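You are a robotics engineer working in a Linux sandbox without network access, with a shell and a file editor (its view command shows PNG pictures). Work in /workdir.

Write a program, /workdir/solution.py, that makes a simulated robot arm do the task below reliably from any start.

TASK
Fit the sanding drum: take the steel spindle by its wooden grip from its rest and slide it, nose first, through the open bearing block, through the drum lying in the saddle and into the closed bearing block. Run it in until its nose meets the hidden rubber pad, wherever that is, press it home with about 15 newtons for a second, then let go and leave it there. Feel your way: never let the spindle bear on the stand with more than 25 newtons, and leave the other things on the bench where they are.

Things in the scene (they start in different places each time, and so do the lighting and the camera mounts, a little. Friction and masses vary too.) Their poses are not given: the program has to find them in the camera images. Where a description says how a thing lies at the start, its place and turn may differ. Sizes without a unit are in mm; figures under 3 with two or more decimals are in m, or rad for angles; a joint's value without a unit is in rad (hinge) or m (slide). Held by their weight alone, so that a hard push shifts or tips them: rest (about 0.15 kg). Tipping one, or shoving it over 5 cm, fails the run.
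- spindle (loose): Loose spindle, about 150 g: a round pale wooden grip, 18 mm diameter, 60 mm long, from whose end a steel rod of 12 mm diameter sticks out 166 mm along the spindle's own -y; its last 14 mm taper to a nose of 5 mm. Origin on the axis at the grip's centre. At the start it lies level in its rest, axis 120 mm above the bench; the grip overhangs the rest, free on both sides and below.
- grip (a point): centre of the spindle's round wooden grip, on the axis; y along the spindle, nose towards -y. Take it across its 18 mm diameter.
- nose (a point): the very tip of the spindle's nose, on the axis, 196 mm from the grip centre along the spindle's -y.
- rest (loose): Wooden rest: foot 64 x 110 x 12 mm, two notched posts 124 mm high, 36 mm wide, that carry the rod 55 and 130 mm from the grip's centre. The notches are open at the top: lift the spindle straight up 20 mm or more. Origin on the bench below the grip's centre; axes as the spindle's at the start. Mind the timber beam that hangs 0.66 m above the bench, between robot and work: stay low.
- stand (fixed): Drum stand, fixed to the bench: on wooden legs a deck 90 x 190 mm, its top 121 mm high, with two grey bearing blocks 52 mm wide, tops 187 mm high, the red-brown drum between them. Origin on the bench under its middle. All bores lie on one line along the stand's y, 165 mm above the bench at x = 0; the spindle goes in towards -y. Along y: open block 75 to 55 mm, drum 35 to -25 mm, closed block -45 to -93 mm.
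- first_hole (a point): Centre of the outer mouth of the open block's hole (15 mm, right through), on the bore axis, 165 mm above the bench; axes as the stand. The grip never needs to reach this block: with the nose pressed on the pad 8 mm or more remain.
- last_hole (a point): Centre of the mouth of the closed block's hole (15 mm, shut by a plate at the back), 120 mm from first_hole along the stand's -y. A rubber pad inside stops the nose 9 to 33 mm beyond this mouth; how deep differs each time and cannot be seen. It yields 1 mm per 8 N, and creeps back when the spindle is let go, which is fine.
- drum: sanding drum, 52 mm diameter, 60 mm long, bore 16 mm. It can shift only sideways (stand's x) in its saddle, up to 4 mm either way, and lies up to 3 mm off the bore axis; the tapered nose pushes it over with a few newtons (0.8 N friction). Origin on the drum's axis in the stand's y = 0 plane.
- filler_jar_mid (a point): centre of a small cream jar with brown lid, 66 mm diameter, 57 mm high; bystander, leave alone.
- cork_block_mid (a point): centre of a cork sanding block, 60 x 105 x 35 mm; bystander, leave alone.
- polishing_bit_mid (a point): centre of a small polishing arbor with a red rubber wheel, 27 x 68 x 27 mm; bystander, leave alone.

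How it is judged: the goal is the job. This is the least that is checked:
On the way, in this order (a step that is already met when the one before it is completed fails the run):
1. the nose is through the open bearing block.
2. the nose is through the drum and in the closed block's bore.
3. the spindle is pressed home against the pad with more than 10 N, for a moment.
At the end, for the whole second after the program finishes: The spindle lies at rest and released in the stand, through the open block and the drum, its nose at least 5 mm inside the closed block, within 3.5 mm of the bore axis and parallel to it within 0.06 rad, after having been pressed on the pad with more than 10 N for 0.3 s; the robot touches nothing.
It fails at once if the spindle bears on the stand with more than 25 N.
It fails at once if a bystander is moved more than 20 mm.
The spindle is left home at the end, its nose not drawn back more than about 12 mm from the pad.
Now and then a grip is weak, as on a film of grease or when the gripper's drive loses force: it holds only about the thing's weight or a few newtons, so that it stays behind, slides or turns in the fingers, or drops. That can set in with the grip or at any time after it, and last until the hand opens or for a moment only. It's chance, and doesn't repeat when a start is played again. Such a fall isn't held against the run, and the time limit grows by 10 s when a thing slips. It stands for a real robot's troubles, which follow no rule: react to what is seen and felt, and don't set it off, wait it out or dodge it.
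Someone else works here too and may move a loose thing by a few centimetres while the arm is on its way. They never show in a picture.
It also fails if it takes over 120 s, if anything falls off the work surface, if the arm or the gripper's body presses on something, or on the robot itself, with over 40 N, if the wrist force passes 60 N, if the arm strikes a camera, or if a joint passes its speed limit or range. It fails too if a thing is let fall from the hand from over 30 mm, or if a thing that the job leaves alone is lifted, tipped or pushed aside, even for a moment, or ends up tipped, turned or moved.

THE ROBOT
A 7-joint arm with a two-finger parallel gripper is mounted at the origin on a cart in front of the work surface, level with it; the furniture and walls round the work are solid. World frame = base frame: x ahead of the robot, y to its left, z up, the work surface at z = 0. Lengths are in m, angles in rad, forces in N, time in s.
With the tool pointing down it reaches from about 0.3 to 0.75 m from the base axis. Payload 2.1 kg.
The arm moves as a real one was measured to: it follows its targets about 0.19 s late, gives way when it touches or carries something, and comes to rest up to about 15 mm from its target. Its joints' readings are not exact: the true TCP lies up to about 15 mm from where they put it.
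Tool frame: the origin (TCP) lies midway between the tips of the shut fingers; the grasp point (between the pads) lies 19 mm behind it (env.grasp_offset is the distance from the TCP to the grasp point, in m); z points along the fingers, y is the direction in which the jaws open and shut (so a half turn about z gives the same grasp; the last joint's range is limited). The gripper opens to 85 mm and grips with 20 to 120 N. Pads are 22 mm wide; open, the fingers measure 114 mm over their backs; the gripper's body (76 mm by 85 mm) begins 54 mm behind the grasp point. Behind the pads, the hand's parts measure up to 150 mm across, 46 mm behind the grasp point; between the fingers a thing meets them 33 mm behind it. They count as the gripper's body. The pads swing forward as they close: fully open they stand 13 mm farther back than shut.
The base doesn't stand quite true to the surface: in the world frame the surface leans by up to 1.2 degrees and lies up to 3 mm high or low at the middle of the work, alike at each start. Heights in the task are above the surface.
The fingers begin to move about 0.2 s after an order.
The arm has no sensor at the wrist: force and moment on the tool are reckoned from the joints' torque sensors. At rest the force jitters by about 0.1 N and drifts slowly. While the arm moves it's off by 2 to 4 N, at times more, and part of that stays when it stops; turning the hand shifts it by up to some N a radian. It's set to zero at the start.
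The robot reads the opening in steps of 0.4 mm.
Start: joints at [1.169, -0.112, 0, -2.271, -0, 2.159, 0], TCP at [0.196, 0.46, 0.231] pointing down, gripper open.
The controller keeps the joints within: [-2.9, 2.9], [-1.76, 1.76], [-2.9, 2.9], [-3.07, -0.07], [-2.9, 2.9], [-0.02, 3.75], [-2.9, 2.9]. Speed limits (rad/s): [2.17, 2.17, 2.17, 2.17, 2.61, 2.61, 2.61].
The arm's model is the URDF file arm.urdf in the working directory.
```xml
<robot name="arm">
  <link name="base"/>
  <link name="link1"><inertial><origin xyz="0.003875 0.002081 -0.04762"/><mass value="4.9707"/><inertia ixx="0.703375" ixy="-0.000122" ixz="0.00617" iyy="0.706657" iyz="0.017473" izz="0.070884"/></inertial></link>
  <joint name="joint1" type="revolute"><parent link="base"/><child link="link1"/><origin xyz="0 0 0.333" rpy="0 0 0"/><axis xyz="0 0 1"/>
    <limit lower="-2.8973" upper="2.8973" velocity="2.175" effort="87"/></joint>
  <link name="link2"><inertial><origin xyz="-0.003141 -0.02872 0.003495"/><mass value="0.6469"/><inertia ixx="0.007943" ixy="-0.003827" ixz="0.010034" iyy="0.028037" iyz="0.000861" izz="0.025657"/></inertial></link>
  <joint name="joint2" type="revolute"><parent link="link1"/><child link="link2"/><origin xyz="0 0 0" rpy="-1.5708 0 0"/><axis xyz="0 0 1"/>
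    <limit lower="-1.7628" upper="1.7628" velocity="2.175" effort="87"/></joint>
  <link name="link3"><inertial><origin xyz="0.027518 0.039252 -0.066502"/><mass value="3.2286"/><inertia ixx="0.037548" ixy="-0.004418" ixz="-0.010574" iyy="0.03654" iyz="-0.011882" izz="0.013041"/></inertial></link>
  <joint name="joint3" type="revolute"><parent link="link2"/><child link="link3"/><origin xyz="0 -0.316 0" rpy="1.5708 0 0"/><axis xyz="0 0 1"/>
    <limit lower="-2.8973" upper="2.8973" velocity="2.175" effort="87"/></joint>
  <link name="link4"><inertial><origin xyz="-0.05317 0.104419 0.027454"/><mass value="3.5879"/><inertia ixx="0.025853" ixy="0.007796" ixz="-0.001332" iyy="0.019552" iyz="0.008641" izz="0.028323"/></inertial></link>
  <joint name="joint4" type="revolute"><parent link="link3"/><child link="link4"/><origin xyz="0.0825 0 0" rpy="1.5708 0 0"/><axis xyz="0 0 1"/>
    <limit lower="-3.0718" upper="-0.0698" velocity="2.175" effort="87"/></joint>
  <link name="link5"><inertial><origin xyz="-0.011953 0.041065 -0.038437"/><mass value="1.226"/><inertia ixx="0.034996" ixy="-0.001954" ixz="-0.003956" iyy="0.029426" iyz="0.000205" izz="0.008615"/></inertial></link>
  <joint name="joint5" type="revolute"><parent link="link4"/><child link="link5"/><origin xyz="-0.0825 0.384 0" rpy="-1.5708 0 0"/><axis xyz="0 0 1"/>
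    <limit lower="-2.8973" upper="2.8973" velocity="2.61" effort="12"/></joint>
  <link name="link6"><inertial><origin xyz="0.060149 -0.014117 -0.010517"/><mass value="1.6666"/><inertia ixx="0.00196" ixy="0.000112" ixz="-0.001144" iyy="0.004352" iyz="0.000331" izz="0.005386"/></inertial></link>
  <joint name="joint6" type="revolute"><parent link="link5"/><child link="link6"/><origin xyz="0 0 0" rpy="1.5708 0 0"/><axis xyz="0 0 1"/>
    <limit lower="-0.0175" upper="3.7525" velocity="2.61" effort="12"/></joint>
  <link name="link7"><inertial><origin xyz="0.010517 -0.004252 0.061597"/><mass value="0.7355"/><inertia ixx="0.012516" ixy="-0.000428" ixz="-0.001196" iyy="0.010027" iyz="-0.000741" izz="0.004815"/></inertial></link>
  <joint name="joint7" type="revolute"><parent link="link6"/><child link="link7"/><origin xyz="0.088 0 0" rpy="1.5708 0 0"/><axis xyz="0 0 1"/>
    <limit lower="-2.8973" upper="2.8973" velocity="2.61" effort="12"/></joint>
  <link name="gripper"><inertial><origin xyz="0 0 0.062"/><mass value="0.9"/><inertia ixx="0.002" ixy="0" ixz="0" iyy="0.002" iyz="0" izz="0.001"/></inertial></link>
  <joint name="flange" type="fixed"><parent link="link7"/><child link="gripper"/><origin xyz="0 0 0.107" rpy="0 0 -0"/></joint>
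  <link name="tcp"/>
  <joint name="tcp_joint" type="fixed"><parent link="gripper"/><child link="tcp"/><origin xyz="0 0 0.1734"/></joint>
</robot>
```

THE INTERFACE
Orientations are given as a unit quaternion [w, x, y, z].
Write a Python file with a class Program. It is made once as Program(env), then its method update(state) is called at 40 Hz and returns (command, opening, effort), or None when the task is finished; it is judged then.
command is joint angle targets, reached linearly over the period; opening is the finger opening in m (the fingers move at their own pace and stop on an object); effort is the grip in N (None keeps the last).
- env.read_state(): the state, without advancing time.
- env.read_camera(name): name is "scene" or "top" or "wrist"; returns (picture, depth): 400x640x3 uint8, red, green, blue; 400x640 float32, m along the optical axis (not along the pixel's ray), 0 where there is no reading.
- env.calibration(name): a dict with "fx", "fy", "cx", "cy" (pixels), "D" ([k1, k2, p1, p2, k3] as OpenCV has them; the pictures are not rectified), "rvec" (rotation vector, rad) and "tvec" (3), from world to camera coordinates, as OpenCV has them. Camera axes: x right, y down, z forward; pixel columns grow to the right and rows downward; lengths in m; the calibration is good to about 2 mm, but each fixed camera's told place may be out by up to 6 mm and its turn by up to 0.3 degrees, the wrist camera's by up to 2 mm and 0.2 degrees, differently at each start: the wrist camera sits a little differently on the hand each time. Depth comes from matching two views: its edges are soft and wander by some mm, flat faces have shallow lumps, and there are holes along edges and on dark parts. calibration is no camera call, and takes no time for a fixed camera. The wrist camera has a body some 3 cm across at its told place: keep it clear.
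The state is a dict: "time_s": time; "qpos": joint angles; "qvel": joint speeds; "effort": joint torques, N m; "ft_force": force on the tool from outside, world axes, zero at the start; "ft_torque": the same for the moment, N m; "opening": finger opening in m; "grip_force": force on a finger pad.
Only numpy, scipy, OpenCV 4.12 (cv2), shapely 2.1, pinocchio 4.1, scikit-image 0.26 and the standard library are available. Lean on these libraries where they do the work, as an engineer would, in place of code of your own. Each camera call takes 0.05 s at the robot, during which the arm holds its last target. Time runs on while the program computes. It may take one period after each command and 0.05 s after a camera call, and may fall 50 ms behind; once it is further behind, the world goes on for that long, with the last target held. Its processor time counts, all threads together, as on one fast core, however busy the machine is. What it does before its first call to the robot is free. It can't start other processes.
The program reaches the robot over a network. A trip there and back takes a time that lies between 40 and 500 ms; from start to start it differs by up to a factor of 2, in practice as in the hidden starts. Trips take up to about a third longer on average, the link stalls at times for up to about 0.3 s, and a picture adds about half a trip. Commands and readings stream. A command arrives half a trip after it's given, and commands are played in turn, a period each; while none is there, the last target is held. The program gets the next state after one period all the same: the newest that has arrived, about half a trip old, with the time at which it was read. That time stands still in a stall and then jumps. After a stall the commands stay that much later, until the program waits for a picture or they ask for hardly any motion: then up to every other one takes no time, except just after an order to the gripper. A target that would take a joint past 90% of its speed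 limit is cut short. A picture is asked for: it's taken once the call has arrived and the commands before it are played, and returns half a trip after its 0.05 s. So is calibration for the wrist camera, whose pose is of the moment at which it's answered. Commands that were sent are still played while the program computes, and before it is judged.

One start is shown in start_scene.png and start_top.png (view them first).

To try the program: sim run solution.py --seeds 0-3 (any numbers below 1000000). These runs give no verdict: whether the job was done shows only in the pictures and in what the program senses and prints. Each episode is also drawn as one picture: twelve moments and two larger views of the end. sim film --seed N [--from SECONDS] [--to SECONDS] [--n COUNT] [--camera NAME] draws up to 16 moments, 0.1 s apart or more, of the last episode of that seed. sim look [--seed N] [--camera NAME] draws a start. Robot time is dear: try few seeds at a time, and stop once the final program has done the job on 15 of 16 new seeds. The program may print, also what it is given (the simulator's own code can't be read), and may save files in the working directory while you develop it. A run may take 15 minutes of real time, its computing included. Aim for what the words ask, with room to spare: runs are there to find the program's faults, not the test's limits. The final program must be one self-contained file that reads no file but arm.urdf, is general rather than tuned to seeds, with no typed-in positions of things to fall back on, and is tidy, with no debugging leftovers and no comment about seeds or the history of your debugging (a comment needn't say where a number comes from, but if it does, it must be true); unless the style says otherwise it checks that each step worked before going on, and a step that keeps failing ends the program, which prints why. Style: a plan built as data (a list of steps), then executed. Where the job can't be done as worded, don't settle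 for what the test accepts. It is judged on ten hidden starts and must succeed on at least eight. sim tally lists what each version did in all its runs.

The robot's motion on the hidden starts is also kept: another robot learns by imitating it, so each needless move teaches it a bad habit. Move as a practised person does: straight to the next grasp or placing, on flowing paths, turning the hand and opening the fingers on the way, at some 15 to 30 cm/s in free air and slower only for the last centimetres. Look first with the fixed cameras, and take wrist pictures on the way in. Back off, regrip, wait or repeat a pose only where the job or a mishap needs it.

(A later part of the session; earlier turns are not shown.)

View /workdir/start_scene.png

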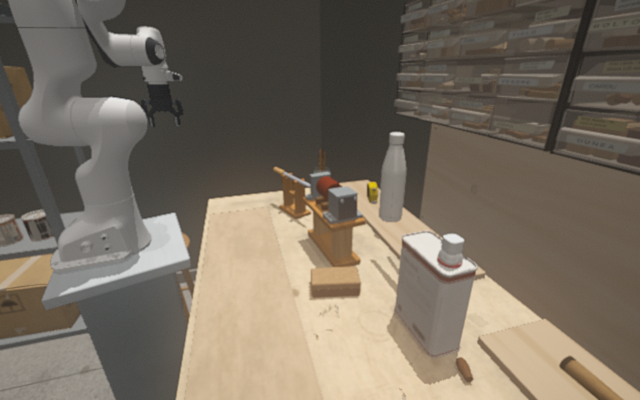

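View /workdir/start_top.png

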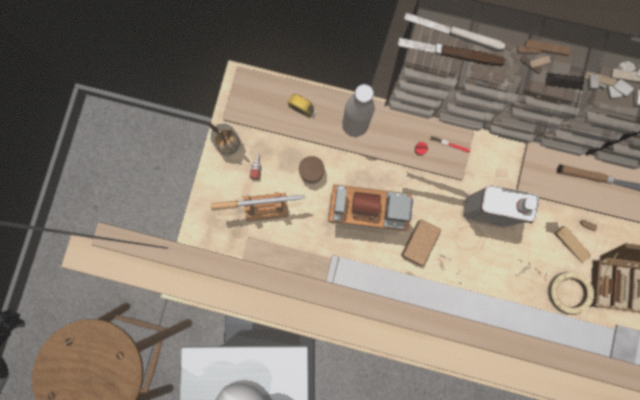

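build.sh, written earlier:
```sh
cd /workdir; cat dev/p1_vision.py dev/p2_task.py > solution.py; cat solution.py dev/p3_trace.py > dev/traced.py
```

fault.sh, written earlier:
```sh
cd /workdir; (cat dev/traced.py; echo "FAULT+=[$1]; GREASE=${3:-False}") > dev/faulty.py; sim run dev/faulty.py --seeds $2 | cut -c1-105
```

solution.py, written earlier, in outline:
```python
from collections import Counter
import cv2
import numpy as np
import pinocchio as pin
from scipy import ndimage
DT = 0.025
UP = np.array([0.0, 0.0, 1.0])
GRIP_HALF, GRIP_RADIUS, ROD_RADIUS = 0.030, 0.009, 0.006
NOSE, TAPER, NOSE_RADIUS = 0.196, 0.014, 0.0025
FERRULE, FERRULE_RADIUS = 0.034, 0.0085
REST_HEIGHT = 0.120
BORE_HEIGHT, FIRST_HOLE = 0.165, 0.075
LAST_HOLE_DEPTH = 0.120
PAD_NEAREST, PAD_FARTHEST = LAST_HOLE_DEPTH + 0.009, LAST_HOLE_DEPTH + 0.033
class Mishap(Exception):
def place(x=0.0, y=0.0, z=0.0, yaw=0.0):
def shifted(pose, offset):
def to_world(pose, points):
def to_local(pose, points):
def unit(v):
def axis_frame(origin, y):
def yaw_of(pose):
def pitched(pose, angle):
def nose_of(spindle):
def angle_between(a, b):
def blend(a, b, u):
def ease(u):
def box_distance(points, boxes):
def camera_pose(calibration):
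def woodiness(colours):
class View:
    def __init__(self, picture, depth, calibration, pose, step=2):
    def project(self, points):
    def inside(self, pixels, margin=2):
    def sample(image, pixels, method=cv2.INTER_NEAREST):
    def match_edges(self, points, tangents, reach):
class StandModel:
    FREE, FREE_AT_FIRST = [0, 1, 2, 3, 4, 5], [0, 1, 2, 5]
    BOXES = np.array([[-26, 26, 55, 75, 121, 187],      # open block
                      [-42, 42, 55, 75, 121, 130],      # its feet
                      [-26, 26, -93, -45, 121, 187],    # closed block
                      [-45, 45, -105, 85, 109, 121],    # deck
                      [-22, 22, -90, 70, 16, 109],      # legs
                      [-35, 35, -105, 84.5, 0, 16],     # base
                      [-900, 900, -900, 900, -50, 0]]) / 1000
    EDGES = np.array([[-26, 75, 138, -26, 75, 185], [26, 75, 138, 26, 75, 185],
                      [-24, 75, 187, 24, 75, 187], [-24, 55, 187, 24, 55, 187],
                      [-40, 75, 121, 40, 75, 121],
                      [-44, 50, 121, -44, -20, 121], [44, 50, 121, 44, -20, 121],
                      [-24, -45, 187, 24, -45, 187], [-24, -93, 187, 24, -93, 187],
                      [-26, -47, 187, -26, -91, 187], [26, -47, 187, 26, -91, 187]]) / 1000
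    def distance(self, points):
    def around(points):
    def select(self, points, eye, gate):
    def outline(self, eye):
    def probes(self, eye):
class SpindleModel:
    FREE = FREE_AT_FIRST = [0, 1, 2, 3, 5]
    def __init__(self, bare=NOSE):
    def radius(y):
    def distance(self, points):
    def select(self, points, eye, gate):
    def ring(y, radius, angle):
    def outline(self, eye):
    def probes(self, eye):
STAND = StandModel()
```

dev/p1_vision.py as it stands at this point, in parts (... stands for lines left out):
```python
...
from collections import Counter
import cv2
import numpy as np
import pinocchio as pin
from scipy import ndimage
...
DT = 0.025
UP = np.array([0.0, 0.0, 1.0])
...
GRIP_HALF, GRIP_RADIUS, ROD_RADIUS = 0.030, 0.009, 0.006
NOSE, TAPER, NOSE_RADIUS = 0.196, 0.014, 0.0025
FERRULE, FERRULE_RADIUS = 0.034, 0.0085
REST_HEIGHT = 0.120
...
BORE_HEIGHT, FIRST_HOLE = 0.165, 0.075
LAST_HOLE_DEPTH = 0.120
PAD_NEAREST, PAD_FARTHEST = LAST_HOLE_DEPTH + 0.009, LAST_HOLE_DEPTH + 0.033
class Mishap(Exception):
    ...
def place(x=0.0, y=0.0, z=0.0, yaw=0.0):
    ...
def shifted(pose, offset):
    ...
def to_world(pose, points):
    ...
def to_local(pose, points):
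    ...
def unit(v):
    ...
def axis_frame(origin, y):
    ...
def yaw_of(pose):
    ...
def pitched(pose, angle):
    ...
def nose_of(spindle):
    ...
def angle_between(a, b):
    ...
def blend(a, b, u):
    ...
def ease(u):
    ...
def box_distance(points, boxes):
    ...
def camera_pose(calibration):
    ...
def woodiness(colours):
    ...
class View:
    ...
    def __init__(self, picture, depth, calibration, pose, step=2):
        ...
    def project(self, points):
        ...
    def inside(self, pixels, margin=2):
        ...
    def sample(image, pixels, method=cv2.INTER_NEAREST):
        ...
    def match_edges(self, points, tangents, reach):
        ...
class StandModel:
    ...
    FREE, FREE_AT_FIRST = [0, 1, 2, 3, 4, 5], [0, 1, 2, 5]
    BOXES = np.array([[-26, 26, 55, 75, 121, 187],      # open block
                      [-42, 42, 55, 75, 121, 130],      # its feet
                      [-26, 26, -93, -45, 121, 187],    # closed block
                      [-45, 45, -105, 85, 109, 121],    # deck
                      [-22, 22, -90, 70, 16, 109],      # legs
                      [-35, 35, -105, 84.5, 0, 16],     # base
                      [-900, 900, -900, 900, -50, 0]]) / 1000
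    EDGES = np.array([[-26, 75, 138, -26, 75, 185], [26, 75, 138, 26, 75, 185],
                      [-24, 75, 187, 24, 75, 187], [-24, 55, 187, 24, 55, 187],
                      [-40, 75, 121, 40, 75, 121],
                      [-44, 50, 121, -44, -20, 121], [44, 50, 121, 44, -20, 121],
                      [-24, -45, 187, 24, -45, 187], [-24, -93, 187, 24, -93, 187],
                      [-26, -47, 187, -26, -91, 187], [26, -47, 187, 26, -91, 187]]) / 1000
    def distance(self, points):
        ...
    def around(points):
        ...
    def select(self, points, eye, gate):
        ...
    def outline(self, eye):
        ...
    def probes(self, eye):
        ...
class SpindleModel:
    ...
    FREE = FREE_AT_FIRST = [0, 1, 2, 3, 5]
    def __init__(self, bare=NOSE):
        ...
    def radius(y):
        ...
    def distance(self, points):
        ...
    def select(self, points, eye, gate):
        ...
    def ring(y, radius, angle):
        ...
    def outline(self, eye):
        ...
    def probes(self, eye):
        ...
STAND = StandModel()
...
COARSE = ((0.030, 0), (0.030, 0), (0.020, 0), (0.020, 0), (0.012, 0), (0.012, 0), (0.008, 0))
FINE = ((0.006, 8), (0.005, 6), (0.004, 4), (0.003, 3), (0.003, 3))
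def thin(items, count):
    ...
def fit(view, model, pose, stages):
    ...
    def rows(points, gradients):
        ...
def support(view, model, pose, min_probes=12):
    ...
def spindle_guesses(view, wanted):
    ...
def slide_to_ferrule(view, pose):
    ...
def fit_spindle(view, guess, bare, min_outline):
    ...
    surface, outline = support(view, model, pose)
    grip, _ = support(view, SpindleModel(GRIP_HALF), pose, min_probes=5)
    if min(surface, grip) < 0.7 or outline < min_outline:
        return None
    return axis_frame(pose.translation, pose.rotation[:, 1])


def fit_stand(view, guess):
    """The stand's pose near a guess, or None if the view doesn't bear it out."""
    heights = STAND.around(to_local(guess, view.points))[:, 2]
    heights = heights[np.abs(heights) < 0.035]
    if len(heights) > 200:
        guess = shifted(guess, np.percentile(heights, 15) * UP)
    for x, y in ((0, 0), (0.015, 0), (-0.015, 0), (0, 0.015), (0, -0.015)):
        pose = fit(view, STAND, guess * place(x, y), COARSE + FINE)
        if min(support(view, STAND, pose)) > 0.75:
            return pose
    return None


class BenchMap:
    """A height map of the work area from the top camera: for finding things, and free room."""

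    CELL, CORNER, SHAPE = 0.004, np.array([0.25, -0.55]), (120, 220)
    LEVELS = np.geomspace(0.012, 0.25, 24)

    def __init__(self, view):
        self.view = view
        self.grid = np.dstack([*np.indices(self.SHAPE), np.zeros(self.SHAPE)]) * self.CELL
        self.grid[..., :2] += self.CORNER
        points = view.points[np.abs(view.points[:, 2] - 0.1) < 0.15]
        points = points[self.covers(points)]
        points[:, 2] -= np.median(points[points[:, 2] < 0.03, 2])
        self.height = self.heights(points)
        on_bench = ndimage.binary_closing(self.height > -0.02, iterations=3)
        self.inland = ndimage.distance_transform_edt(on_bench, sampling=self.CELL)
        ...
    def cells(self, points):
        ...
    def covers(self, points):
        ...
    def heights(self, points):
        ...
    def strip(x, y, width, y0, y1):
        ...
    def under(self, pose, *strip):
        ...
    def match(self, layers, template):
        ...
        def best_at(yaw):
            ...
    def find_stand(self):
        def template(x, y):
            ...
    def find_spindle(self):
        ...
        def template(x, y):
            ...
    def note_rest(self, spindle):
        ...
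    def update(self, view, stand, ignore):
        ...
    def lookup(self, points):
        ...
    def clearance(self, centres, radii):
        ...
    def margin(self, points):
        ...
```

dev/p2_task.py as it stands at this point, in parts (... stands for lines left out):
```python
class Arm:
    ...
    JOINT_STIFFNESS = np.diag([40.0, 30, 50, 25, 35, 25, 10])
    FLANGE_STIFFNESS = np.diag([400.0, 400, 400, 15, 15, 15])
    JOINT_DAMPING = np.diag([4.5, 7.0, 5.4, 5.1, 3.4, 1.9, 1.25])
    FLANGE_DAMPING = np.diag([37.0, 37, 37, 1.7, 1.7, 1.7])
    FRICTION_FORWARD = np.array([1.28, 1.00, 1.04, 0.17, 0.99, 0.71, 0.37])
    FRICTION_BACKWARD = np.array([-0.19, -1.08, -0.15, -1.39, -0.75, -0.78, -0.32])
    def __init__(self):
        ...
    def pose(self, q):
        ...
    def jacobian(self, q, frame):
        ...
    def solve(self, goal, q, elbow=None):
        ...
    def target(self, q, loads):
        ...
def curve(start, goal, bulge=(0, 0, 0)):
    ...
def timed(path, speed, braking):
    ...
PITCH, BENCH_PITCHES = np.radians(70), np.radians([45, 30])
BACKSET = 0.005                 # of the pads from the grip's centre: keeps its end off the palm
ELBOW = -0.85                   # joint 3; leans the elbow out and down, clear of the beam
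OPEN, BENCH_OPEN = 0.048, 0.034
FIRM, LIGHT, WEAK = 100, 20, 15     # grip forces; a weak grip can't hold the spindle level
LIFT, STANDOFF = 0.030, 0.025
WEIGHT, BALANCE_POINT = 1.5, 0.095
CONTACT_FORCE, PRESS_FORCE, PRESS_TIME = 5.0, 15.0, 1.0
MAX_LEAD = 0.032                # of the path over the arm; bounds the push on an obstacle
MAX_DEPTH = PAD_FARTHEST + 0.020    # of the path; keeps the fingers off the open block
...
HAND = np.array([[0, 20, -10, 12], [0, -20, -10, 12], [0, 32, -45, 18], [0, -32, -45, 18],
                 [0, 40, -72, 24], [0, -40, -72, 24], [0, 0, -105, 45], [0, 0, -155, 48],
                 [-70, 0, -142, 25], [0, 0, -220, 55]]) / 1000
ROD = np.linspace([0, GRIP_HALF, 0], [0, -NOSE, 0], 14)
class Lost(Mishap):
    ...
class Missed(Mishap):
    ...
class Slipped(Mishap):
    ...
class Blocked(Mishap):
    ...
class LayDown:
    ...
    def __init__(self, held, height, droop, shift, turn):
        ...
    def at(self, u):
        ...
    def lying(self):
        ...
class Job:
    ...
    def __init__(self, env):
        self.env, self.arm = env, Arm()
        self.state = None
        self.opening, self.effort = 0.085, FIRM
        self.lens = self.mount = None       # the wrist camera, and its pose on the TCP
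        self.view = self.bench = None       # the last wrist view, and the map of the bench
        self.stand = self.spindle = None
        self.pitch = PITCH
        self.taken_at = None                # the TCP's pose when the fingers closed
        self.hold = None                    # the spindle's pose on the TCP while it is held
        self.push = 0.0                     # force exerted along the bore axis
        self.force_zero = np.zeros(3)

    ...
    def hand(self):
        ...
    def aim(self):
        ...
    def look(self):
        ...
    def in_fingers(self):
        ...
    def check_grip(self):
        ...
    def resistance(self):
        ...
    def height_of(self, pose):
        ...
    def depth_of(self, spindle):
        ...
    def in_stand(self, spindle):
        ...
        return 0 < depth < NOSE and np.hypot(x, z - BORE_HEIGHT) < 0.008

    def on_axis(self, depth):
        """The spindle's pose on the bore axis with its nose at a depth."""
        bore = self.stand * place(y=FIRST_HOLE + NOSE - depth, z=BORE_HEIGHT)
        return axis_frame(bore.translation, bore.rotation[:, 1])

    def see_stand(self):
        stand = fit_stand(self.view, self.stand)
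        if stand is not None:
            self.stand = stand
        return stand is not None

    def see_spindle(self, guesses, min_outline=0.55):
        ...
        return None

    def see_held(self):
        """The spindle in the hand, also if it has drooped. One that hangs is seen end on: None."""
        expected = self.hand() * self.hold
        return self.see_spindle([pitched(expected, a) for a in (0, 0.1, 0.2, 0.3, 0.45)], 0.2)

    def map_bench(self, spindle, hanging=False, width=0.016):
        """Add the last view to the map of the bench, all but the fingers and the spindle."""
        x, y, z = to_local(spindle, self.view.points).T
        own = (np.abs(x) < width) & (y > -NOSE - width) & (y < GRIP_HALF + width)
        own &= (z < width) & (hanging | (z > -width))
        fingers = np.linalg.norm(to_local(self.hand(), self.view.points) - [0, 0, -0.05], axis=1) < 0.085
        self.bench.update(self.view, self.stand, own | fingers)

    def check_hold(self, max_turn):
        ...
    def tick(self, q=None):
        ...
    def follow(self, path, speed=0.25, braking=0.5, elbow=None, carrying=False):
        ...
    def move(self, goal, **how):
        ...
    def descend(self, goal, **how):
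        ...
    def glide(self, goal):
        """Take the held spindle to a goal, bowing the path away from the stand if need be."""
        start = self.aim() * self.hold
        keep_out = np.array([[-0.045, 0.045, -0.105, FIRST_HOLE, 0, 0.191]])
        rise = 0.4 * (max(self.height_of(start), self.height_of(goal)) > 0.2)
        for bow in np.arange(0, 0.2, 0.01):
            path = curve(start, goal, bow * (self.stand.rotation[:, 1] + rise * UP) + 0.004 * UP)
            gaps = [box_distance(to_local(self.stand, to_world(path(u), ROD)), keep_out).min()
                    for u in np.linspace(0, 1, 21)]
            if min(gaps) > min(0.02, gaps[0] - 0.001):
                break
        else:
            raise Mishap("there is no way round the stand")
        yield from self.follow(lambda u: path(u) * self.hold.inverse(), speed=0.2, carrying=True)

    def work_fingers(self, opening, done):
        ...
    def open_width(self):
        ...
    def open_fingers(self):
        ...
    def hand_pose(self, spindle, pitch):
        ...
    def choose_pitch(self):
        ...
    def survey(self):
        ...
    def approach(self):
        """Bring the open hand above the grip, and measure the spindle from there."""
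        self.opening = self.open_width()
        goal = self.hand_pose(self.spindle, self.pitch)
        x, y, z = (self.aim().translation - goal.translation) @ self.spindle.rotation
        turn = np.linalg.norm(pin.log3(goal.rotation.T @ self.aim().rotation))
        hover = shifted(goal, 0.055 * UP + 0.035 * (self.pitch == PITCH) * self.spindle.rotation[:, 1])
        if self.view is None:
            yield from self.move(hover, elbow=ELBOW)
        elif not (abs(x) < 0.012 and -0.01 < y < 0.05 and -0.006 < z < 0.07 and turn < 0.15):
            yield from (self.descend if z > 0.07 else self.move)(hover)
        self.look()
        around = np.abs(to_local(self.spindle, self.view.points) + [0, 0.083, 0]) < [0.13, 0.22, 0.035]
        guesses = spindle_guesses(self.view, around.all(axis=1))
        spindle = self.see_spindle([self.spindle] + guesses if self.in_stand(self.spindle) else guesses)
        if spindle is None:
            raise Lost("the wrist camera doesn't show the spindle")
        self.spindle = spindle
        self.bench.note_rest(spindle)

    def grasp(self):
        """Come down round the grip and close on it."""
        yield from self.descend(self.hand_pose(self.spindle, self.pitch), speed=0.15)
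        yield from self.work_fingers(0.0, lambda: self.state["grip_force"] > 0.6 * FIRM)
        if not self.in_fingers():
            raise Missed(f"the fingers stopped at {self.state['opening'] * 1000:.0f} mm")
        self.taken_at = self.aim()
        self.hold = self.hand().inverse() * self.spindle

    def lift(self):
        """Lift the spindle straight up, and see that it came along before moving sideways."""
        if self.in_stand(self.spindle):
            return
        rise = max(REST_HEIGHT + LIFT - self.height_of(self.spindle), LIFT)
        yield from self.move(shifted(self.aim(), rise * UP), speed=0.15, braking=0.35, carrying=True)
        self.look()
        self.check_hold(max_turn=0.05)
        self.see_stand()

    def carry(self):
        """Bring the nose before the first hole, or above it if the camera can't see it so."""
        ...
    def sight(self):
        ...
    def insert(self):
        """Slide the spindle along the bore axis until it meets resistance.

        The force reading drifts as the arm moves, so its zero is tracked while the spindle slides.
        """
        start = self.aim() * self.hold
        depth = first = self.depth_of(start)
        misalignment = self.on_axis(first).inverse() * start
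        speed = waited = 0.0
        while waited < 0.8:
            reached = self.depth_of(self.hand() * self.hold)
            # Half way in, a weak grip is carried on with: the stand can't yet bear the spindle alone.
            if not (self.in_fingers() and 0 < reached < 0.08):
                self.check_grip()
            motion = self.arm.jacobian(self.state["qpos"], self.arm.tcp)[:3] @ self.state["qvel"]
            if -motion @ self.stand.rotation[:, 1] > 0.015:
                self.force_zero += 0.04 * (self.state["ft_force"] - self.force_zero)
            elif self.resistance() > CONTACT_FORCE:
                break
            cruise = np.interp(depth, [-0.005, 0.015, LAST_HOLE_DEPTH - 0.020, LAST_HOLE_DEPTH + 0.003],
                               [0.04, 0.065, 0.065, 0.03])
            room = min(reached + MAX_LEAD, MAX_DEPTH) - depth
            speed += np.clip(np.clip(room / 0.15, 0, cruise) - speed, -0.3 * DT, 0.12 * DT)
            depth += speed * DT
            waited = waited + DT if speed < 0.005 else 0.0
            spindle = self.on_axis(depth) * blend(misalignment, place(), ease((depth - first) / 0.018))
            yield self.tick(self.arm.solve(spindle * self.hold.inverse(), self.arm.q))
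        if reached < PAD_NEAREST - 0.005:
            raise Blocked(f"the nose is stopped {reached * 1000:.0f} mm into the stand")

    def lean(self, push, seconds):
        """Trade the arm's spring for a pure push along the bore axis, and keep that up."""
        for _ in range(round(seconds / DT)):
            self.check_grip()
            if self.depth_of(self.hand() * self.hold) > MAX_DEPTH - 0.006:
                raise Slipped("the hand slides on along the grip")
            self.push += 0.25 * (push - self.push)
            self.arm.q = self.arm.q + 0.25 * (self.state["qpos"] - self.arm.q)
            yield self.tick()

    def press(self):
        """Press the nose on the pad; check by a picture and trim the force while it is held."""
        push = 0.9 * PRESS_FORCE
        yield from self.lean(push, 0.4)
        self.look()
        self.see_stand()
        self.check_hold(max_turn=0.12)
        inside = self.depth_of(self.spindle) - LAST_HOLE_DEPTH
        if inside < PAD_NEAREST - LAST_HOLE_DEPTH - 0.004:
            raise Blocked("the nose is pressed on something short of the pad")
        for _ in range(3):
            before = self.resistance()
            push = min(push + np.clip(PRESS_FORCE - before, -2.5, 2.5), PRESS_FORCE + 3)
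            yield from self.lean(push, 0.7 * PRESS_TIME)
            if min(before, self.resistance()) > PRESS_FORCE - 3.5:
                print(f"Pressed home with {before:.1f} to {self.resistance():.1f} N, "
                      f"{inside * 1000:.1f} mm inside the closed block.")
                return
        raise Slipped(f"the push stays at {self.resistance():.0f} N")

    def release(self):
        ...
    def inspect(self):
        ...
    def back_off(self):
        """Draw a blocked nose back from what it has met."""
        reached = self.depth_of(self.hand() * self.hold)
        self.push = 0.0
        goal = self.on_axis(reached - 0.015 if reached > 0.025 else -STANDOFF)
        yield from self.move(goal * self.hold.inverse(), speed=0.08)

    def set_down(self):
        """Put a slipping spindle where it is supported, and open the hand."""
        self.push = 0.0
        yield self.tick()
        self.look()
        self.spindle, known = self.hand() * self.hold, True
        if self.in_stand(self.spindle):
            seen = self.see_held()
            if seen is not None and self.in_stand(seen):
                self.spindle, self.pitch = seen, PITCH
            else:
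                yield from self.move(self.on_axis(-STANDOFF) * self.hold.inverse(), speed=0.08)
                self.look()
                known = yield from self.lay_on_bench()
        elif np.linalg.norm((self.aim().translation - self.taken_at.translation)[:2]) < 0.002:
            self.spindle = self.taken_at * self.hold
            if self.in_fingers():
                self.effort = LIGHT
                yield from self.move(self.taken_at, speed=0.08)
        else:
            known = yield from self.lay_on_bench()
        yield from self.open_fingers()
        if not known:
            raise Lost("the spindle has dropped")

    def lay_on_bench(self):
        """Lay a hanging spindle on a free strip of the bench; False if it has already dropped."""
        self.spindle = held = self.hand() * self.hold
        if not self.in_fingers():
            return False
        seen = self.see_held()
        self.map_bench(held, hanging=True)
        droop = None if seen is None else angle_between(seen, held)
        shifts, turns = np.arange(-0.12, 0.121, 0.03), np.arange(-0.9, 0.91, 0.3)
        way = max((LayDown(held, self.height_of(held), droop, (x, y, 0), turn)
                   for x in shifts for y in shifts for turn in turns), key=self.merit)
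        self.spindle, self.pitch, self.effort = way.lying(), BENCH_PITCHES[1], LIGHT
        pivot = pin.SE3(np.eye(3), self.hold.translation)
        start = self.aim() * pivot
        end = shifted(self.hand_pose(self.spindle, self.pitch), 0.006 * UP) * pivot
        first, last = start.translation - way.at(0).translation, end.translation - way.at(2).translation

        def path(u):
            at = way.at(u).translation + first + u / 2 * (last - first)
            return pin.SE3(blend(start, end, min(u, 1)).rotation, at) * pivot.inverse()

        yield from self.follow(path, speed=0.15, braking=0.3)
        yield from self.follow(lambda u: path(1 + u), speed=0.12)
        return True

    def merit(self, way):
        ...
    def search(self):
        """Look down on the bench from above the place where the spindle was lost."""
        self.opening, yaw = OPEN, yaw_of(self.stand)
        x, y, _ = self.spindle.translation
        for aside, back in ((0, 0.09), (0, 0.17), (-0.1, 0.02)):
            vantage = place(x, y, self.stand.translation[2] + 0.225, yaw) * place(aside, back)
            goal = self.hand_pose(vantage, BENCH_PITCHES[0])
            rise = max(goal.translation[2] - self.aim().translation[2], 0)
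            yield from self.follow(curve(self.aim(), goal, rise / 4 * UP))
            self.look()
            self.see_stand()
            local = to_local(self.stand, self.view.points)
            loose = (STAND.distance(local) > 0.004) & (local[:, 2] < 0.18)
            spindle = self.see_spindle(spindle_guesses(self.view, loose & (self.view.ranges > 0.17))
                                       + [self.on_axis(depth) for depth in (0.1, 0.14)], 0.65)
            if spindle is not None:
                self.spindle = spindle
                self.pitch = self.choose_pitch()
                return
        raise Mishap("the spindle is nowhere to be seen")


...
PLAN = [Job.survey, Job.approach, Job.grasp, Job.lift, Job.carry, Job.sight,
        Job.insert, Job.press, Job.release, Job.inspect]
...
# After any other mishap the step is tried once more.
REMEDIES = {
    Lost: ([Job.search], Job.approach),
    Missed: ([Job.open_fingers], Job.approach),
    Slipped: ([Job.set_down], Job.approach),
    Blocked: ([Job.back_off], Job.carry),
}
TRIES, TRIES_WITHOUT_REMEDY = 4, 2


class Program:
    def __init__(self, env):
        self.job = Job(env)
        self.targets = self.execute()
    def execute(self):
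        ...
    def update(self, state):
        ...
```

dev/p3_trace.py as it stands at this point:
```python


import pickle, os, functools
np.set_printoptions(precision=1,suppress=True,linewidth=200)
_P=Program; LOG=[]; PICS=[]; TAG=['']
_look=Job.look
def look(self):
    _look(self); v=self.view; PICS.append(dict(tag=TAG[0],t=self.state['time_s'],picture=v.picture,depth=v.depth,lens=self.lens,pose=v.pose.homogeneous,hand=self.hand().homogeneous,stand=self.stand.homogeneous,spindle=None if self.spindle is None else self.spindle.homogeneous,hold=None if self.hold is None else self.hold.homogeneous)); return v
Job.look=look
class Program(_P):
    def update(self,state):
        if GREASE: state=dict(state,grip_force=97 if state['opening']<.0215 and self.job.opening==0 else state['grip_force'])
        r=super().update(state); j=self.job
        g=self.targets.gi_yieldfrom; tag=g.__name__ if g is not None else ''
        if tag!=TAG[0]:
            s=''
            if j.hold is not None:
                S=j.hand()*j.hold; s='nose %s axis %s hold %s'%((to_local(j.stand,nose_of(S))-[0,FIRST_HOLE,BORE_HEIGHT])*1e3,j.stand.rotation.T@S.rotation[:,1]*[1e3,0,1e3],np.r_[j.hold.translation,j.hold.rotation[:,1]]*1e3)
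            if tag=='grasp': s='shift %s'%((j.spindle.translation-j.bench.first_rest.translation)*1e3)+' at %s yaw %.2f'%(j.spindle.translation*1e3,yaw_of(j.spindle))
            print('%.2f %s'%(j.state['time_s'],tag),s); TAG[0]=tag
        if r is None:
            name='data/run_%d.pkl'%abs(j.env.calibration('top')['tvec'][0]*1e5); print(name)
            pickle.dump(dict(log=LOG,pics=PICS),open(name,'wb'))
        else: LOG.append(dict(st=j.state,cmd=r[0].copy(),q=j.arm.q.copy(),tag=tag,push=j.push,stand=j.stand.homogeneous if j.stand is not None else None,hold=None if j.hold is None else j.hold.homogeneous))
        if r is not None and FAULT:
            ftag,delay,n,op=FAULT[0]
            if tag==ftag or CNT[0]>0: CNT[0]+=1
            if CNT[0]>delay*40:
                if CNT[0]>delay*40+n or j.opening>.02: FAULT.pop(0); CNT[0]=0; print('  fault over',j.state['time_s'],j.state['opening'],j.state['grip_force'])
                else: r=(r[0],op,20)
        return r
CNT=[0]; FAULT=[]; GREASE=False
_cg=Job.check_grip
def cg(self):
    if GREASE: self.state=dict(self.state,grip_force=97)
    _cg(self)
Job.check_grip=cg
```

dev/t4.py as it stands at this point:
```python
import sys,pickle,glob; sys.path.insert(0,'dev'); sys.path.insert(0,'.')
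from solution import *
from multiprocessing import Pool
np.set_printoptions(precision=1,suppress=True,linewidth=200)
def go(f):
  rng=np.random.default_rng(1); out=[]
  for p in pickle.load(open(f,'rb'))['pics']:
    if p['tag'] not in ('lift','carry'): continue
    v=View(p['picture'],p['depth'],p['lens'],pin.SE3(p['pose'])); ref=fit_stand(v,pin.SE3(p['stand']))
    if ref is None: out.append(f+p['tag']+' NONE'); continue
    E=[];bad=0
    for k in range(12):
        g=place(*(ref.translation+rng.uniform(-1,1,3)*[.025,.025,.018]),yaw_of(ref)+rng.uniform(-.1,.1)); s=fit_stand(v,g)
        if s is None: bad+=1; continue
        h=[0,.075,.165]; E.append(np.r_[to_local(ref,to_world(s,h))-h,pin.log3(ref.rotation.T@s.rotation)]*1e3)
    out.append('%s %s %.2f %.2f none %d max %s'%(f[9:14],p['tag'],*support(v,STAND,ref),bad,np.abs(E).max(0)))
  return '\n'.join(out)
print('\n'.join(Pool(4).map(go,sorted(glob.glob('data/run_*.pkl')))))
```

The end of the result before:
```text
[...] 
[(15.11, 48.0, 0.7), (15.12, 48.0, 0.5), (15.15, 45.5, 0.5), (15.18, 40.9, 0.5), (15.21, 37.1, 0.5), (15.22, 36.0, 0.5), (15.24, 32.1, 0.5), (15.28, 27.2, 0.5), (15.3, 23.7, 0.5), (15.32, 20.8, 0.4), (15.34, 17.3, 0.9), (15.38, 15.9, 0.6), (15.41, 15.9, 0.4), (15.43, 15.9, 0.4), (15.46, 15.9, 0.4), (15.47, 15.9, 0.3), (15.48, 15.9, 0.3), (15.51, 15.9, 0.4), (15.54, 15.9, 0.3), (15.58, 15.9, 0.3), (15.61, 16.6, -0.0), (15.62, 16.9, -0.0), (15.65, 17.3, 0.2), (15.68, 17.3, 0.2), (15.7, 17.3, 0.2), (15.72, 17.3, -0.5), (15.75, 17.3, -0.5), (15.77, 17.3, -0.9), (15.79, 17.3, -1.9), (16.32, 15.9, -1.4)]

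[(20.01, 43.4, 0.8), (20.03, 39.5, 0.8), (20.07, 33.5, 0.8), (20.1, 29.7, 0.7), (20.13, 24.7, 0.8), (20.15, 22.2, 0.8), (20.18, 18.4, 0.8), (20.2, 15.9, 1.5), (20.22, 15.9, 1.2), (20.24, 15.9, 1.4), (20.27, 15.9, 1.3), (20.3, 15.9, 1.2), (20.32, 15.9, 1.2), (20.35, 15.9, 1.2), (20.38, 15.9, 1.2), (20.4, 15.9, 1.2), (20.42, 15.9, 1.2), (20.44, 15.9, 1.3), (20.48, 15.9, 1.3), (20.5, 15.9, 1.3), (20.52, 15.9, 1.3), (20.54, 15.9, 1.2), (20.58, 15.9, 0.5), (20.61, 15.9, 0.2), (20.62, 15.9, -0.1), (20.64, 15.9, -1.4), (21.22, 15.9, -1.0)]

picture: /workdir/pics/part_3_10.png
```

```bash
cd /workdir; python - <<'E'
def sub(s,a,b):
    assert s.count(a)==1,(s.count(a),a); return s.replace(a,b)
s=open('dev/p1_vision.py').read()
a=s.index("def fit_stand("); b=s.index("class BenchMap")
s=s[:a]+'''def fit_stand(view, guess):
    """The stand's pose near a guess, or None if the view doesn't bear it out."""
    heights = STAND.around(to_local(guess, view.points))[:, 2]
    heights = heights[np.abs(heights) < 0.035]
    floor = np.percentile(heights, 15) if len(heights) > 200 else 0.0
    starts = [(guess, COARSE[-3:])] + [
        (guess * place(x, y, floor), COARSE)
        for x, y in ((0, 0), (0.015, 0), (-0.015, 0), (0, 0.015), (0, -0.015))]
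    for start, stages in starts:
        pose = fit(view, STAND, start, stages + FINE)
        if min(support(view, STAND, pose)) > 0.75:
            return pose
    return None


def rod_in_hole(view, stand):
    """Whether a view shows something round sticking out of the first hole."""
    line = np.linspace(0.002, 0.008, 7)[:, None] * [0, 1, 0] + [0, FIRST_HOLE, BORE_HEIGHT + 0.004]
    pixels, depths = view.project(to_world(stand, line))
    behind = view.sample(view.depth, pixels) - depths
    return np.mean(view.inside(pixels) & (behind > -0.012) & (behind < 0.002)) > 0.6


'''+s[b:]
open('dev/p1_vision.py','w').write(s)

s=open('dev/p2_task.py').read()
s=sub(s,"        self.push = 0.0                     # force","        self.entering = False               # whether the held spindle has been run at the bores\n        self.push = 0.0                     # force")
s=sub(s,"        start = self.aim() * self.hold\n        keep_out","        self.entering = False\n        start = self.aim() * self.hold\n        keep_out")
s=sub(s,"        self.taken_at = self.aim()\n","        self.taken_at, self.entering = self.aim(), self.in_stand(self.spindle)\n")
s=sub(s,"        speed = waited = 0.0\n","        self.entering, speed, waited = True, 0.0, 0.0\n")
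s=sub(s,'''            reached = self.depth_of(self.hand() * self.hold)
            # Half''','''            held = self.hand() * self.hold
            reached = self.depth_of(held)
            astray = np.linalg.norm(held.translation - self.on_axis(reached).translation)
            if reached > first + 0.03 and astray > 0.009:
                raise Slipped("the hand is pushed off the bore axis")
            # Half''')
s=sub(s,'''        for _ in range(round(seconds / DT)):
            self.check_grip()
            if self.depth_of(self.hand() * self.hold) > MAX_DEPTH - 0.006:
''','''        for _ in range(round(seconds / DT)):
            self.check_grip()
            if self.depth_of(self.hand() * self.hold) > limit:
''')
s=sub(s,"def lean(self, push, seconds):","def lean(self, push, seconds, limit):")
s=sub(s,'''        push = 0.9 * PRESS_FORCE
        yield from self.lean(push, 0.4)
''','''        push = 0.9 * PRESS_FORCE
        limit = min(self.depth_of(self.hand() * self.hold), PAD_FARTHEST + 0.004) + 0.009
        yield from self.lean(push, 0.4, limit)
''')
s=sub(s,"        self.look()\n        self.see_stand()\n        self.check_hold(max_turn=0.12)\n        inside","        self.look()\n        if self.depth_of(self.hand() * self.hold) > limit:\n            raise Slipped(\"the hand slides on along the grip\")\n        self.see_stand()\n        self.check_hold(max_turn=0.12)\n        limit = self.depth_of(self.spindle) + 0.004\n        inside")
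s=sub(s,"self.lean(push, 0.7 * PRESS_TIME)","self.lean(push, 0.7 * PRESS_TIME, limit)")
s=sub(s,'''        if self.in_stand(self.spindle):
            seen = self.see_held()
            if seen is not None and self.in_stand(seen):
                self.spindle, self.pitch = seen, PITCH
            else:
                yield from self.move(self.on_axis(-STANDOFF) * self.hold.inverse(), speed=0.08)
                self.look()
                known = yield from self.lay_on_bench()
''','''        if self.entering:
            self.see_stand()
            if not rod_in_hole(self.view, self.stand):
                yield from self.move(self.on_axis(-STANDOFF) * self.hold.inverse(), speed=0.08)
                self.look()
                self.see_stand()
            if rod_in_hole(self.view, self.stand):
                depth = np.clip(self.depth_of(self.spindle), 0.02, PAD_FARTHEST - 0.012)
                self.spindle, self.pitch = self.on_axis(depth), PITCH
            else:
                known = yield from self.lay_on_bench()
''')
s=sub(s,'''        guesses = spindle_guesses(self.view, around.all(axis=1))
        spindle = self.see_spindle([self.spindle] + guesses if self.in_stand(self.spindle) else guesses)
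''','''        guesses = spindle_guesses(self.view, around.all(axis=1))
        if self.in_stand(self.spindle):
            guesses = [self.spindle] + self.bore_guesses() + guesses
        spindle = self.see_spindle(guesses)
''')
s=sub(s,'''                                       + [self.on_axis(depth) for depth in (0.1, 0.14)], 0.65)''','''                                       + self.bore_guesses(), 0.65)''')
s=sub(s,"    def see_stand(self):","    def bore_guesses(self):\n        return [self.on_axis(depth) for depth in (0.14, 0.10, 0.06)]\n\n    def see_stand(self):")
s=sub(s,"TRIES, TRIES_WITHOUT_REMEDY = 4, 2","TRIES, TRIES_WITHOUT_REMEDY = 5, 2")
open('dev/p2_task.py','w').write(s)
s=open('dev/p3_trace.py').read()
s=sub(s,"        if GREASE: state=dict(state,grip_force=97 if state['opening']<.0215 and self.job.opening==0 else state['grip_force'])\n","")
open('dev/p3_trace.py','w').write(s)
E
sh dev/build.sh; cat > dev/t5.py <<'E'
import sys,pickle,glob; sys.path.insert(0,'dev'); sys.path.insert(0,'.')
from solution import *
for f in sorted(glob.glob('data/run_*.pkl')):
  o=[]
  for p in pickle.load(open(f,'rb'))['pics']:
    v=View(p['picture'],p['depth'],p['lens'],pin.SE3(p['pose'])); st=fit_stand(v,pin.SE3(p['stand']))
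    o.append('%s:%s%d'%(p['tag'][:4],'-' if st is None else '',rod_in_hole(v,st or pin.SE3(p['stand']))))
  print(f[9:14],*o)
E
OMP_NUM_THREADS=1 python dev/t5.py; OMP_NUM_THREADS=1 OPENBLAS_NUM_THREADS=1 python dev/t4.py
```

```text
13836 appr:0 lift:0 carr:0 set_:-0 lift:-0 appr:-0 lift:-0 carr:0 pres:1 insp:1
14229 appr:0 lift:0 carr:0 pres:1 insp:1
14314 appr:0 lift:0
14682 appr:0 lift:0 carr:0 pres:1 insp:1
14729 appr:0 lift:0 carr:0 pres:1 rele:1
14794 appr:0 lift:0 carr:0 pres:1 rele:1
14995 appr:0 lift:0 carr:0 rele:1
15114 appr:0 lift:0 carr:0 pres:1 set_:-0 set_:1
16089 appr:0 lift:0 set_:0 set_:0 lift:0 set_:0 set_:0 lift:0 set_:0 set_:-0 lift:0 carr:0 pres:1 insp:1
17197 appr:0 lift:0 carr:0 set_:-0 set_:-0 lift:-0 carr:0 pres:1 insp:1
17574 appr:0 lift:0 set_:0 sear:-0 sear:-0
13836 lift 1.00 0.90 none 0 max [0.  0.5 7.5 8.9 5.  4.7]
13836 carry 1.00 0.98 none 0 max [0.1 0.5 4.4 9.1 8.8 3.3]
data/run_13836.pkllift NONE
data/run_13836.pkllift NONE
13836 carry 0.88 1.00 none 0 max [0.  0.  0.1 0.7 1.1 0.6]
14229 lift 1.00 0.83 none 0 max [0.1 0.  0.1 0.7 2.  3.2]
14229 carry 1.00 0.98 none 0 max [0.  0.  0.  1.4 1.2 1.3]
14314 lift 1.00 0.98 none 0 max [0.1 0.1 0.1 0.9 0.9 2.4]
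14682 lift 1.00 0.78 none 0 max [ 4.   0.1  0.1  1.1  2.4 19. ]
14682 carry 1.00 0.98 none 0 max [ 0.1  0.5  3.7 13.6  2.7  5.8]
14729 lift 1.00 0.95 none 0 max [0.  0.  0.1 0.8 0.9 2.5]
14729 carry 1.00 0.97 none 0 max [0.  0.  0.1 0.7 1.3 1.8]
14794 lift 1.00 0.97 none 0 max [0.1 0.  0.1 1.2 1.1 2.8]
14794 carry 1.00 0.97 none 0 max [0.1 0.1 0.1 0.7 0.9 2.7]
14995 lift 1.00 0.96 none 0 max [0.  0.  0.  0.6 1.2 0.4]
14995 carry 1.00 0.97 none 0 max [0.  0.  0.1 1.4 1.1 1. ]
15114 lift 0.91 0.99 none 0 max [0.  0.  0.1 1.9 1.  1. ]
15114 carry 1.00 0.98 none 0 max [ 0.   0.2  4.9 15.2  7.1  0.9]
16089 lift 1.00 0.98 none 0 max [0.1 0.1 0.1 1.4 3.  5.4]
16089 lift 1.00 1.00 none 0 max [ 1.5  0.9  8.  14.  29.2 17.1]
16089 lift 1.00 1.00 none 0 max [0.4 0.2 0.1 1.4 1.  4.7]
16089 lift 1.00 0.98 none 0 max [0.2 0.1 0.1 0.6 2.9 7.5]
16089 carry 1.00 0.98 none 0 max [0.2 0.  0.  1.2 1.2 2.1]
17197 lift 1.00 0.96 none 0 max [0.  0.1 0.1 0.8 1.4 1.1]
17197 carry 1.00 0.95 none 1 max [0.  0.  0.  0.7 0.3 1.2]
data/run_17197.pkllift NONE
17197 carry 0.77 0.97 none 0 max [0.  0.  0.1 0.9 0.8 0.4]
17574 lift 1.00 0.98 none 0 max [ 0.1  0.1  0.1  1.   1.4 10.5]
```

```bash
cd /workdir; python - <<'E'
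def sub(s,a,b):
    assert s.count(a)==1,(s.count(a),a); return s.replace(a,b)
s=open('dev/p1_vision.py').read()
a=s.index("    starts = [(guess, COARSE[-3:])]"); b=s.index("def rod_in_hole")
s=s[:a]+'''    starts = [(guess * place(x, y, floor), COARSE)
              for x, y in ((0, 0), (0.015, 0), (-0.015, 0), (0, 0.015), (0, -0.015))]
    starts.insert(1, (guess, COARSE[-3:]))
    best, best_score = None, 1.5
    for start, stages in starts:
        pose = fit(view, STAND, start, stages + FINE)
        surface, outline = support(view, STAND, pose)
        if surface > 0.6 and outline > 0.75 and surface + outline > best_score:
            best, best_score = pose, surface + outline
            if surface > 0.75 and outline > 0.9:
                break
    return best


'''+s[b:]
s=sub(s,"(behind > -0.012)","(behind > -0.02)")
open('dev/p1_vision.py','w').write(s)
s=open('dev/p2_task.py').read()
s=sub(s,'''            self.see_stand()
            if not rod_in_hole(self.view, self.stand):
                yield from self.move(self.on_axis(-STANDOFF) * self.hold.inverse(), speed=0.08)
                self.look()
                self.see_stand()
            if rod_in_hole(self.view, self.stand):
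''','''            entered = self.see_entered()
            if not entered:
                yield from self.move(self.on_axis(-STANDOFF) * self.hold.inverse(), speed=0.08)
                self.look()
                entered = self.see_entered()
            if entered:
''')
s=sub(s,"    def map_bench(",'''    def see_entered(self):
        """Whether the last view shows the spindle in the stand, whatever the hand believes."""
        self.see_stand()
        if rod_in_hole(self.view, self.stand):
            return True
        spindle = self.see_spindle(self.bore_guesses())
        return spindle is not None and self.in_stand(spindle)

    def map_bench(''')
open('dev/p2_task.py','w').write(s)
E
sh dev/build.sh; OMP_NUM_THREADS=1 python dev/t5.py; OMP_NUM_THREADS=1 OPENBLAS_NUM_THREADS=1 python dev/t4.py;  sh dev/fault.sh "('insert',1.5,400,0.0179)" 8 True; sh dev/fault.sh "('insert',2.6,400,0.0179)" 11;  sh dev/fault.sh "('carry',0.9,16,0.025)" 1; sh dev/fault.sh "('carry',0.1,400,0.0179)" 3
```

```text
13836 appr:0 lift:0 carr:0 set_:-0 lift:-0 appr:-0 lift:-0 carr:0 pres:1 insp:1
14229 appr:0 lift:0 carr:0 pres:1 insp:1
14314 appr:0 lift:0
14682 appr:0 lift:0 carr:0 pres:1 insp:1
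14729 appr:0 lift:0 carr:0 pres:1 rele:1
14794 appr:0 lift:0 carr:0 pres:1 rele:1
14995 appr:0 lift:0 carr:0 rele:1
15114 appr:0 lift:0 carr:0 pres:1 set_:-1 set_:1
16089 appr:0 lift:0 set_:0 set_:0 lift:0 set_:0 set_:0 lift:0 set_:0 set_:-0 lift:0 carr:0 pres:1 insp:1
17197 appr:0 lift:0 carr:0 set_:-0 set_:-0 lift:-0 carr:0 pres:1 insp:1
17574 appr:0 lift:0 set_:0 sear:-0 sear:-0
13836 lift 1.00 0.92 none 0 max [0.  0.  0.  1.2 1.7 5. ]
13836 carry 1.00 0.98 none 0 max [0.  0.  0.  1.  1.1 1.4]
data/run_13836.pkllift NONE
data/run_13836.pkllift NONE
13836 carry 0.88 1.00 none 0 max [0.  0.  0.  1.  1.6 0.5]
14229 lift 1.00 0.83 none 0 max [0.1 0.  0.1 0.6 1.  0.6]
14229 carry 1.00 0.98 none 0 max [0.  0.  0.  1.1 1.9 1.6]
14314 lift 1.00 0.99 none 0 max [0.1 0.  0.  1.3 1.8 1.5]
14682 lift 1.00 0.78 none 0 max [0.1 0.1 0.1 0.8 2.1 6. ]
14682 carry 1.00 0.98 none 0 max [0.  0.1 0.1 2.2 0.8 1.1]
14729 lift 1.00 0.95 none 0 max [0.  0.  0.1 0.7 0.6 1.8]
14729 carry 1.00 0.97 none 0 max [0.  0.  0.  0.6 0.5 1.7]
14794 lift 1.00 0.98 none 0 max [0.  0.  0.1 0.9 0.9 1.1]
14794 carry 1.00 0.97 none 0 max [0.  0.  0.1 0.5 0.8 0.7]
14995 lift 1.00 0.96 none 0 max [0.  0.  0.1 0.9 0.7 0.3]
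14995 carry 1.00 0.97 none 0 max [0.1 0.  0.1 1.4 1.8 0.6]
15114 lift 0.91 0.99 none 0 max [0.  0.  0.  1.  0.8 0.9]
15114 carry 1.00 0.98 none 0 max [0.  0.  0.1 2.6 1.7 1.5]
16089 lift 1.00 0.98 none 0 max [0.1 0.1 0.1 1.3 2.4 2.3]
16089 lift 1.00 0.98 none 0 max [0.1 0.  0.1 0.6 1.1 4.8]
16089 lift 1.00 1.00 none 0 max [0.1 0.1 0.1 1.1 1.  2.9]
16089 lift 1.00 1.00 none 0 max [0.1 0.1 0.1 0.8 1.1 4.3]
16089 carry 1.00 0.98 none 0 max [0.  0.  0.  1.9 2.6 2.1]
17197 lift 1.00 0.96 none 0 max [0.  0.1 0.1 0.8 1.2 1.2]
17197 carry 1.00 0.95 none 1 max [0.  0.  0.  1.2 1.2 1.5]
data/run_17197.pkllift NONE
17197 carry 0.77 0.97 none 0 max [0.  0.  0.1 0.7 1.2 0.6]
17574 lift 1.00 0.98 none 0 max [0.1 0.  0.1 1.2 2.9 6.7]
seed 8: ran (19.25 s, 0.48 s of it while the program computed)
  peaks (forces smoothed over 0.04 s; joint_speed as a share of its limit): {'wrist_N': 15.52, 'joint_spe
  printed:
    0.00 survey 
    0.59 approach 
    3.33 grasp shift [4.8 5.7 4.8] at [475.9  82.5 124.8] yaw -0.04
    4.75 lift nose [ 30.5  13.7 -42.1] axis [35.6  0.   9.5] hold [  -1.5    0.8  -15.7  342.8   -1.  -93
    5.56 carry nose [ 24.1  10.6 -15.5] axis [74.8  0.   3.5] hold [  -1.1    0.6  -14.7  339.6    6.  -9
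    6.55 insert nose [-3.3 24.7  0.7] axis [-1.9  0.   1. ] hold [  -1.     0.7  -14.6  339.8    6.8 -940
    10.28 press nose [  -0.7 -135.4   -0.1] axis [-0.4  0.   1.6] hold [  -1.     0.7  -14.6  339.8    6.
    Trouble in press: the hand slides on along the grip.
    10.98 set_down nose [  -4.1 -145.3    0.3] axis [5.3 0.  0.9] hold [  -1.     0.7  -14.6  339.8    6.
      fault over 11.4667 0.018003 1.5199416317045689
    12.22 grasp shift [ -29.8 -134.6   44.8] at [441.4 -57.7 164.8] yaw 0.02
    13.84 insert nose [  -1.9 -129.4   -0.2] axis [18.5  0.  -6.9] hold [  -1.4    0.7  -14.3  346.7   10
    14.59 press nose [  -1.  -134.7    0.2] axis [ 4.1  0.  -0.5] hold [  -1.4    0.7  -14.3  346.7   10.
    Pressed home with 14.1 to 15.2 N, 16.8 mm inside the closed block.
    16.09 release nose [  -1.6 -137.1   -0.9] axis [3.6 0.  6.8] hold [  -1.6    0.6  -13.9  343.7   14.3
    17.48 inspect 
    Left 14.5 mm inside the closed block.
    17.82  
    data/run_15114.pkl
seed 8 drawn, picture: /workdir/pics/film_32_8.png
1 run
seed 11: ran (22.36 s, 1.43 s of it while the program computed)
  peaks (forces smoothed over 0.04 s; joint_speed as a share of its limit): {'wrist_N': 16.45, 'joint_spe
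  printed:
    0.00 survey 
    0.99 approach 
    3.56 grasp shift [12.6 -0.3  2.5] at [464.6 120.6 122.5] yaw 0.34
    5.23 lift nose [ 66.4 140.3 -44.4] axis [-481.5    0.     9.8] hold [  -1.5   -0.4  -14.7  343.5   -1
    6.24 carry nose [ 63.5 137.8 -14.8] axis [-477.5    0.    14. ] hold [  -1.1   -1.   -13.6  339.4    
    8.16 insert nose [-10.8  20.4  -1.1] axis [ 41.8   0.  -10. ] hold [  -1.1   -0.5  -13.7  338.4    9.
    Trouble in insert: the grip has gone weak.
    11.57 set_down nose [  -0.5 -117.4   -0.7] axis [0.2 0.  1.3] hold [  -1.1   -0.5  -13.7  338.4    9.
      fault over 12.125 0.018003 2.4978768825531006
    13.23 grasp shift [   8.  -241.3   43. ] at [ 460.  -120.4  163. ] yaw -0.11
    15.14 insert nose [   0.8 -126.6   -0.3] axis [-17.6   0.  -10.8] hold [  -1.3   -0.5  -14.   341.6  
    17.00 press nose [  -0.8 -153.3   -0.6] axis [0.  0.  1.7] hold [  -1.3   -0.5  -14.   341.6   14.5 -
    Pressed home with 14.5 to 16.0 N, 35.3 mm inside the closed block.
    18.74 release nose [   0.9 -155.6   -1.6] axis [-10.6   0.    1.9] hold [  -1.4   -1.   -13.7  338.3 
    20.27 inspect 
    Left 32.5 mm inside the closed block.
    20.85  
    data/run_15725.pkl
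seed 11 drawn, picture: /workdir/pics/film_33_11.png
1 run
seed 1: ran (12.94 s, 1.06 s of it while the program computed)
  peaks (forces smoothed over 0.04 s; joint_speed as a share of its limit): {'wrist_N': 3.13, 'joint_spee
  printed:
    0.00 survey 
    0.85 approach 
    3.40 grasp shift [7.3 0.3 4. ] at [488.2 122.4 124. ] yaw 0.51
    5.01 lift nose [116.3  36.4 -43. ] axis [-473.8    0.    10.4] hold [  -1.5   -0.4  -14.7  341.3   -2
    5.97 carry nose [102.7  39.2 -15.9] axis [-482.4    0.     5.3] hold [  -1.5    1.2  -13.1  336.9    
    Trouble in sight: the spindle has left the fingers.
    7.53 set_down nose [-2.7 25.9 -2.6] axis [1.6 0.  7.1] hold [  -1.5    1.2  -13.1  336.9    6.  -941.
      fault over 7.9667 0.025063000000000002 0.0
    Trouble in set_down: the spindle has dropped.
    8.45 search 
    Trouble in search: the hand has no room at the grip.
    Giving up, search keeps failing: the hand has no room at the grip.
    11.22  
    data/run_14995.pkl
seed 1 drawn, picture: /workdir/pics/film_34_1.png
1 run
seed 3: ran (24.78 s, 2.55 s of it while the program computed)
  peaks (forces smoothed over 0.04 s; joint_speed as a share of its limit): {'wrist_N': 7.54, 'joint_spee
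  printed:
    0.00 survey 
    0.93 approach 
    3.73 grasp shift [5.8 9.3 7.9] at [509.1 109.3 127.9] yaw -0.15
    5.31 lift nose [ 28.6  84.5 -39. ] axis [85.4  0.   9.9] hold [  -0.8    0.8  -15.9  343.4   -1.7 -93
    6.33 carry nose [ 22.4  78.8 -17.3] axis [105.2   0.    8.5] hold [   0.    -0.1  -14.8  340.6    2.7
    Trouble in carry: the grip has gone weak.
    7.04 set_down nose [19.4 67.1 -6.6] axis [64.8  0.  12.8] hold [   0.    -0.1  -14.8  340.6    2.7 -9
      fault over 11.475 0.018003 1.2930425629019737
    Trouble in approach: the wrist camera doesn't show the spindle.
    12.71 search 
    Trouble in search: the spindle is nowhere to be seen.
    Giving up, search keeps failing: the spindle is nowhere to be seen.
    23.11  
    data/run_14794.pkl
seed 3 drawn, picture: /workdir/pics/film_35_3.png
1 run
```

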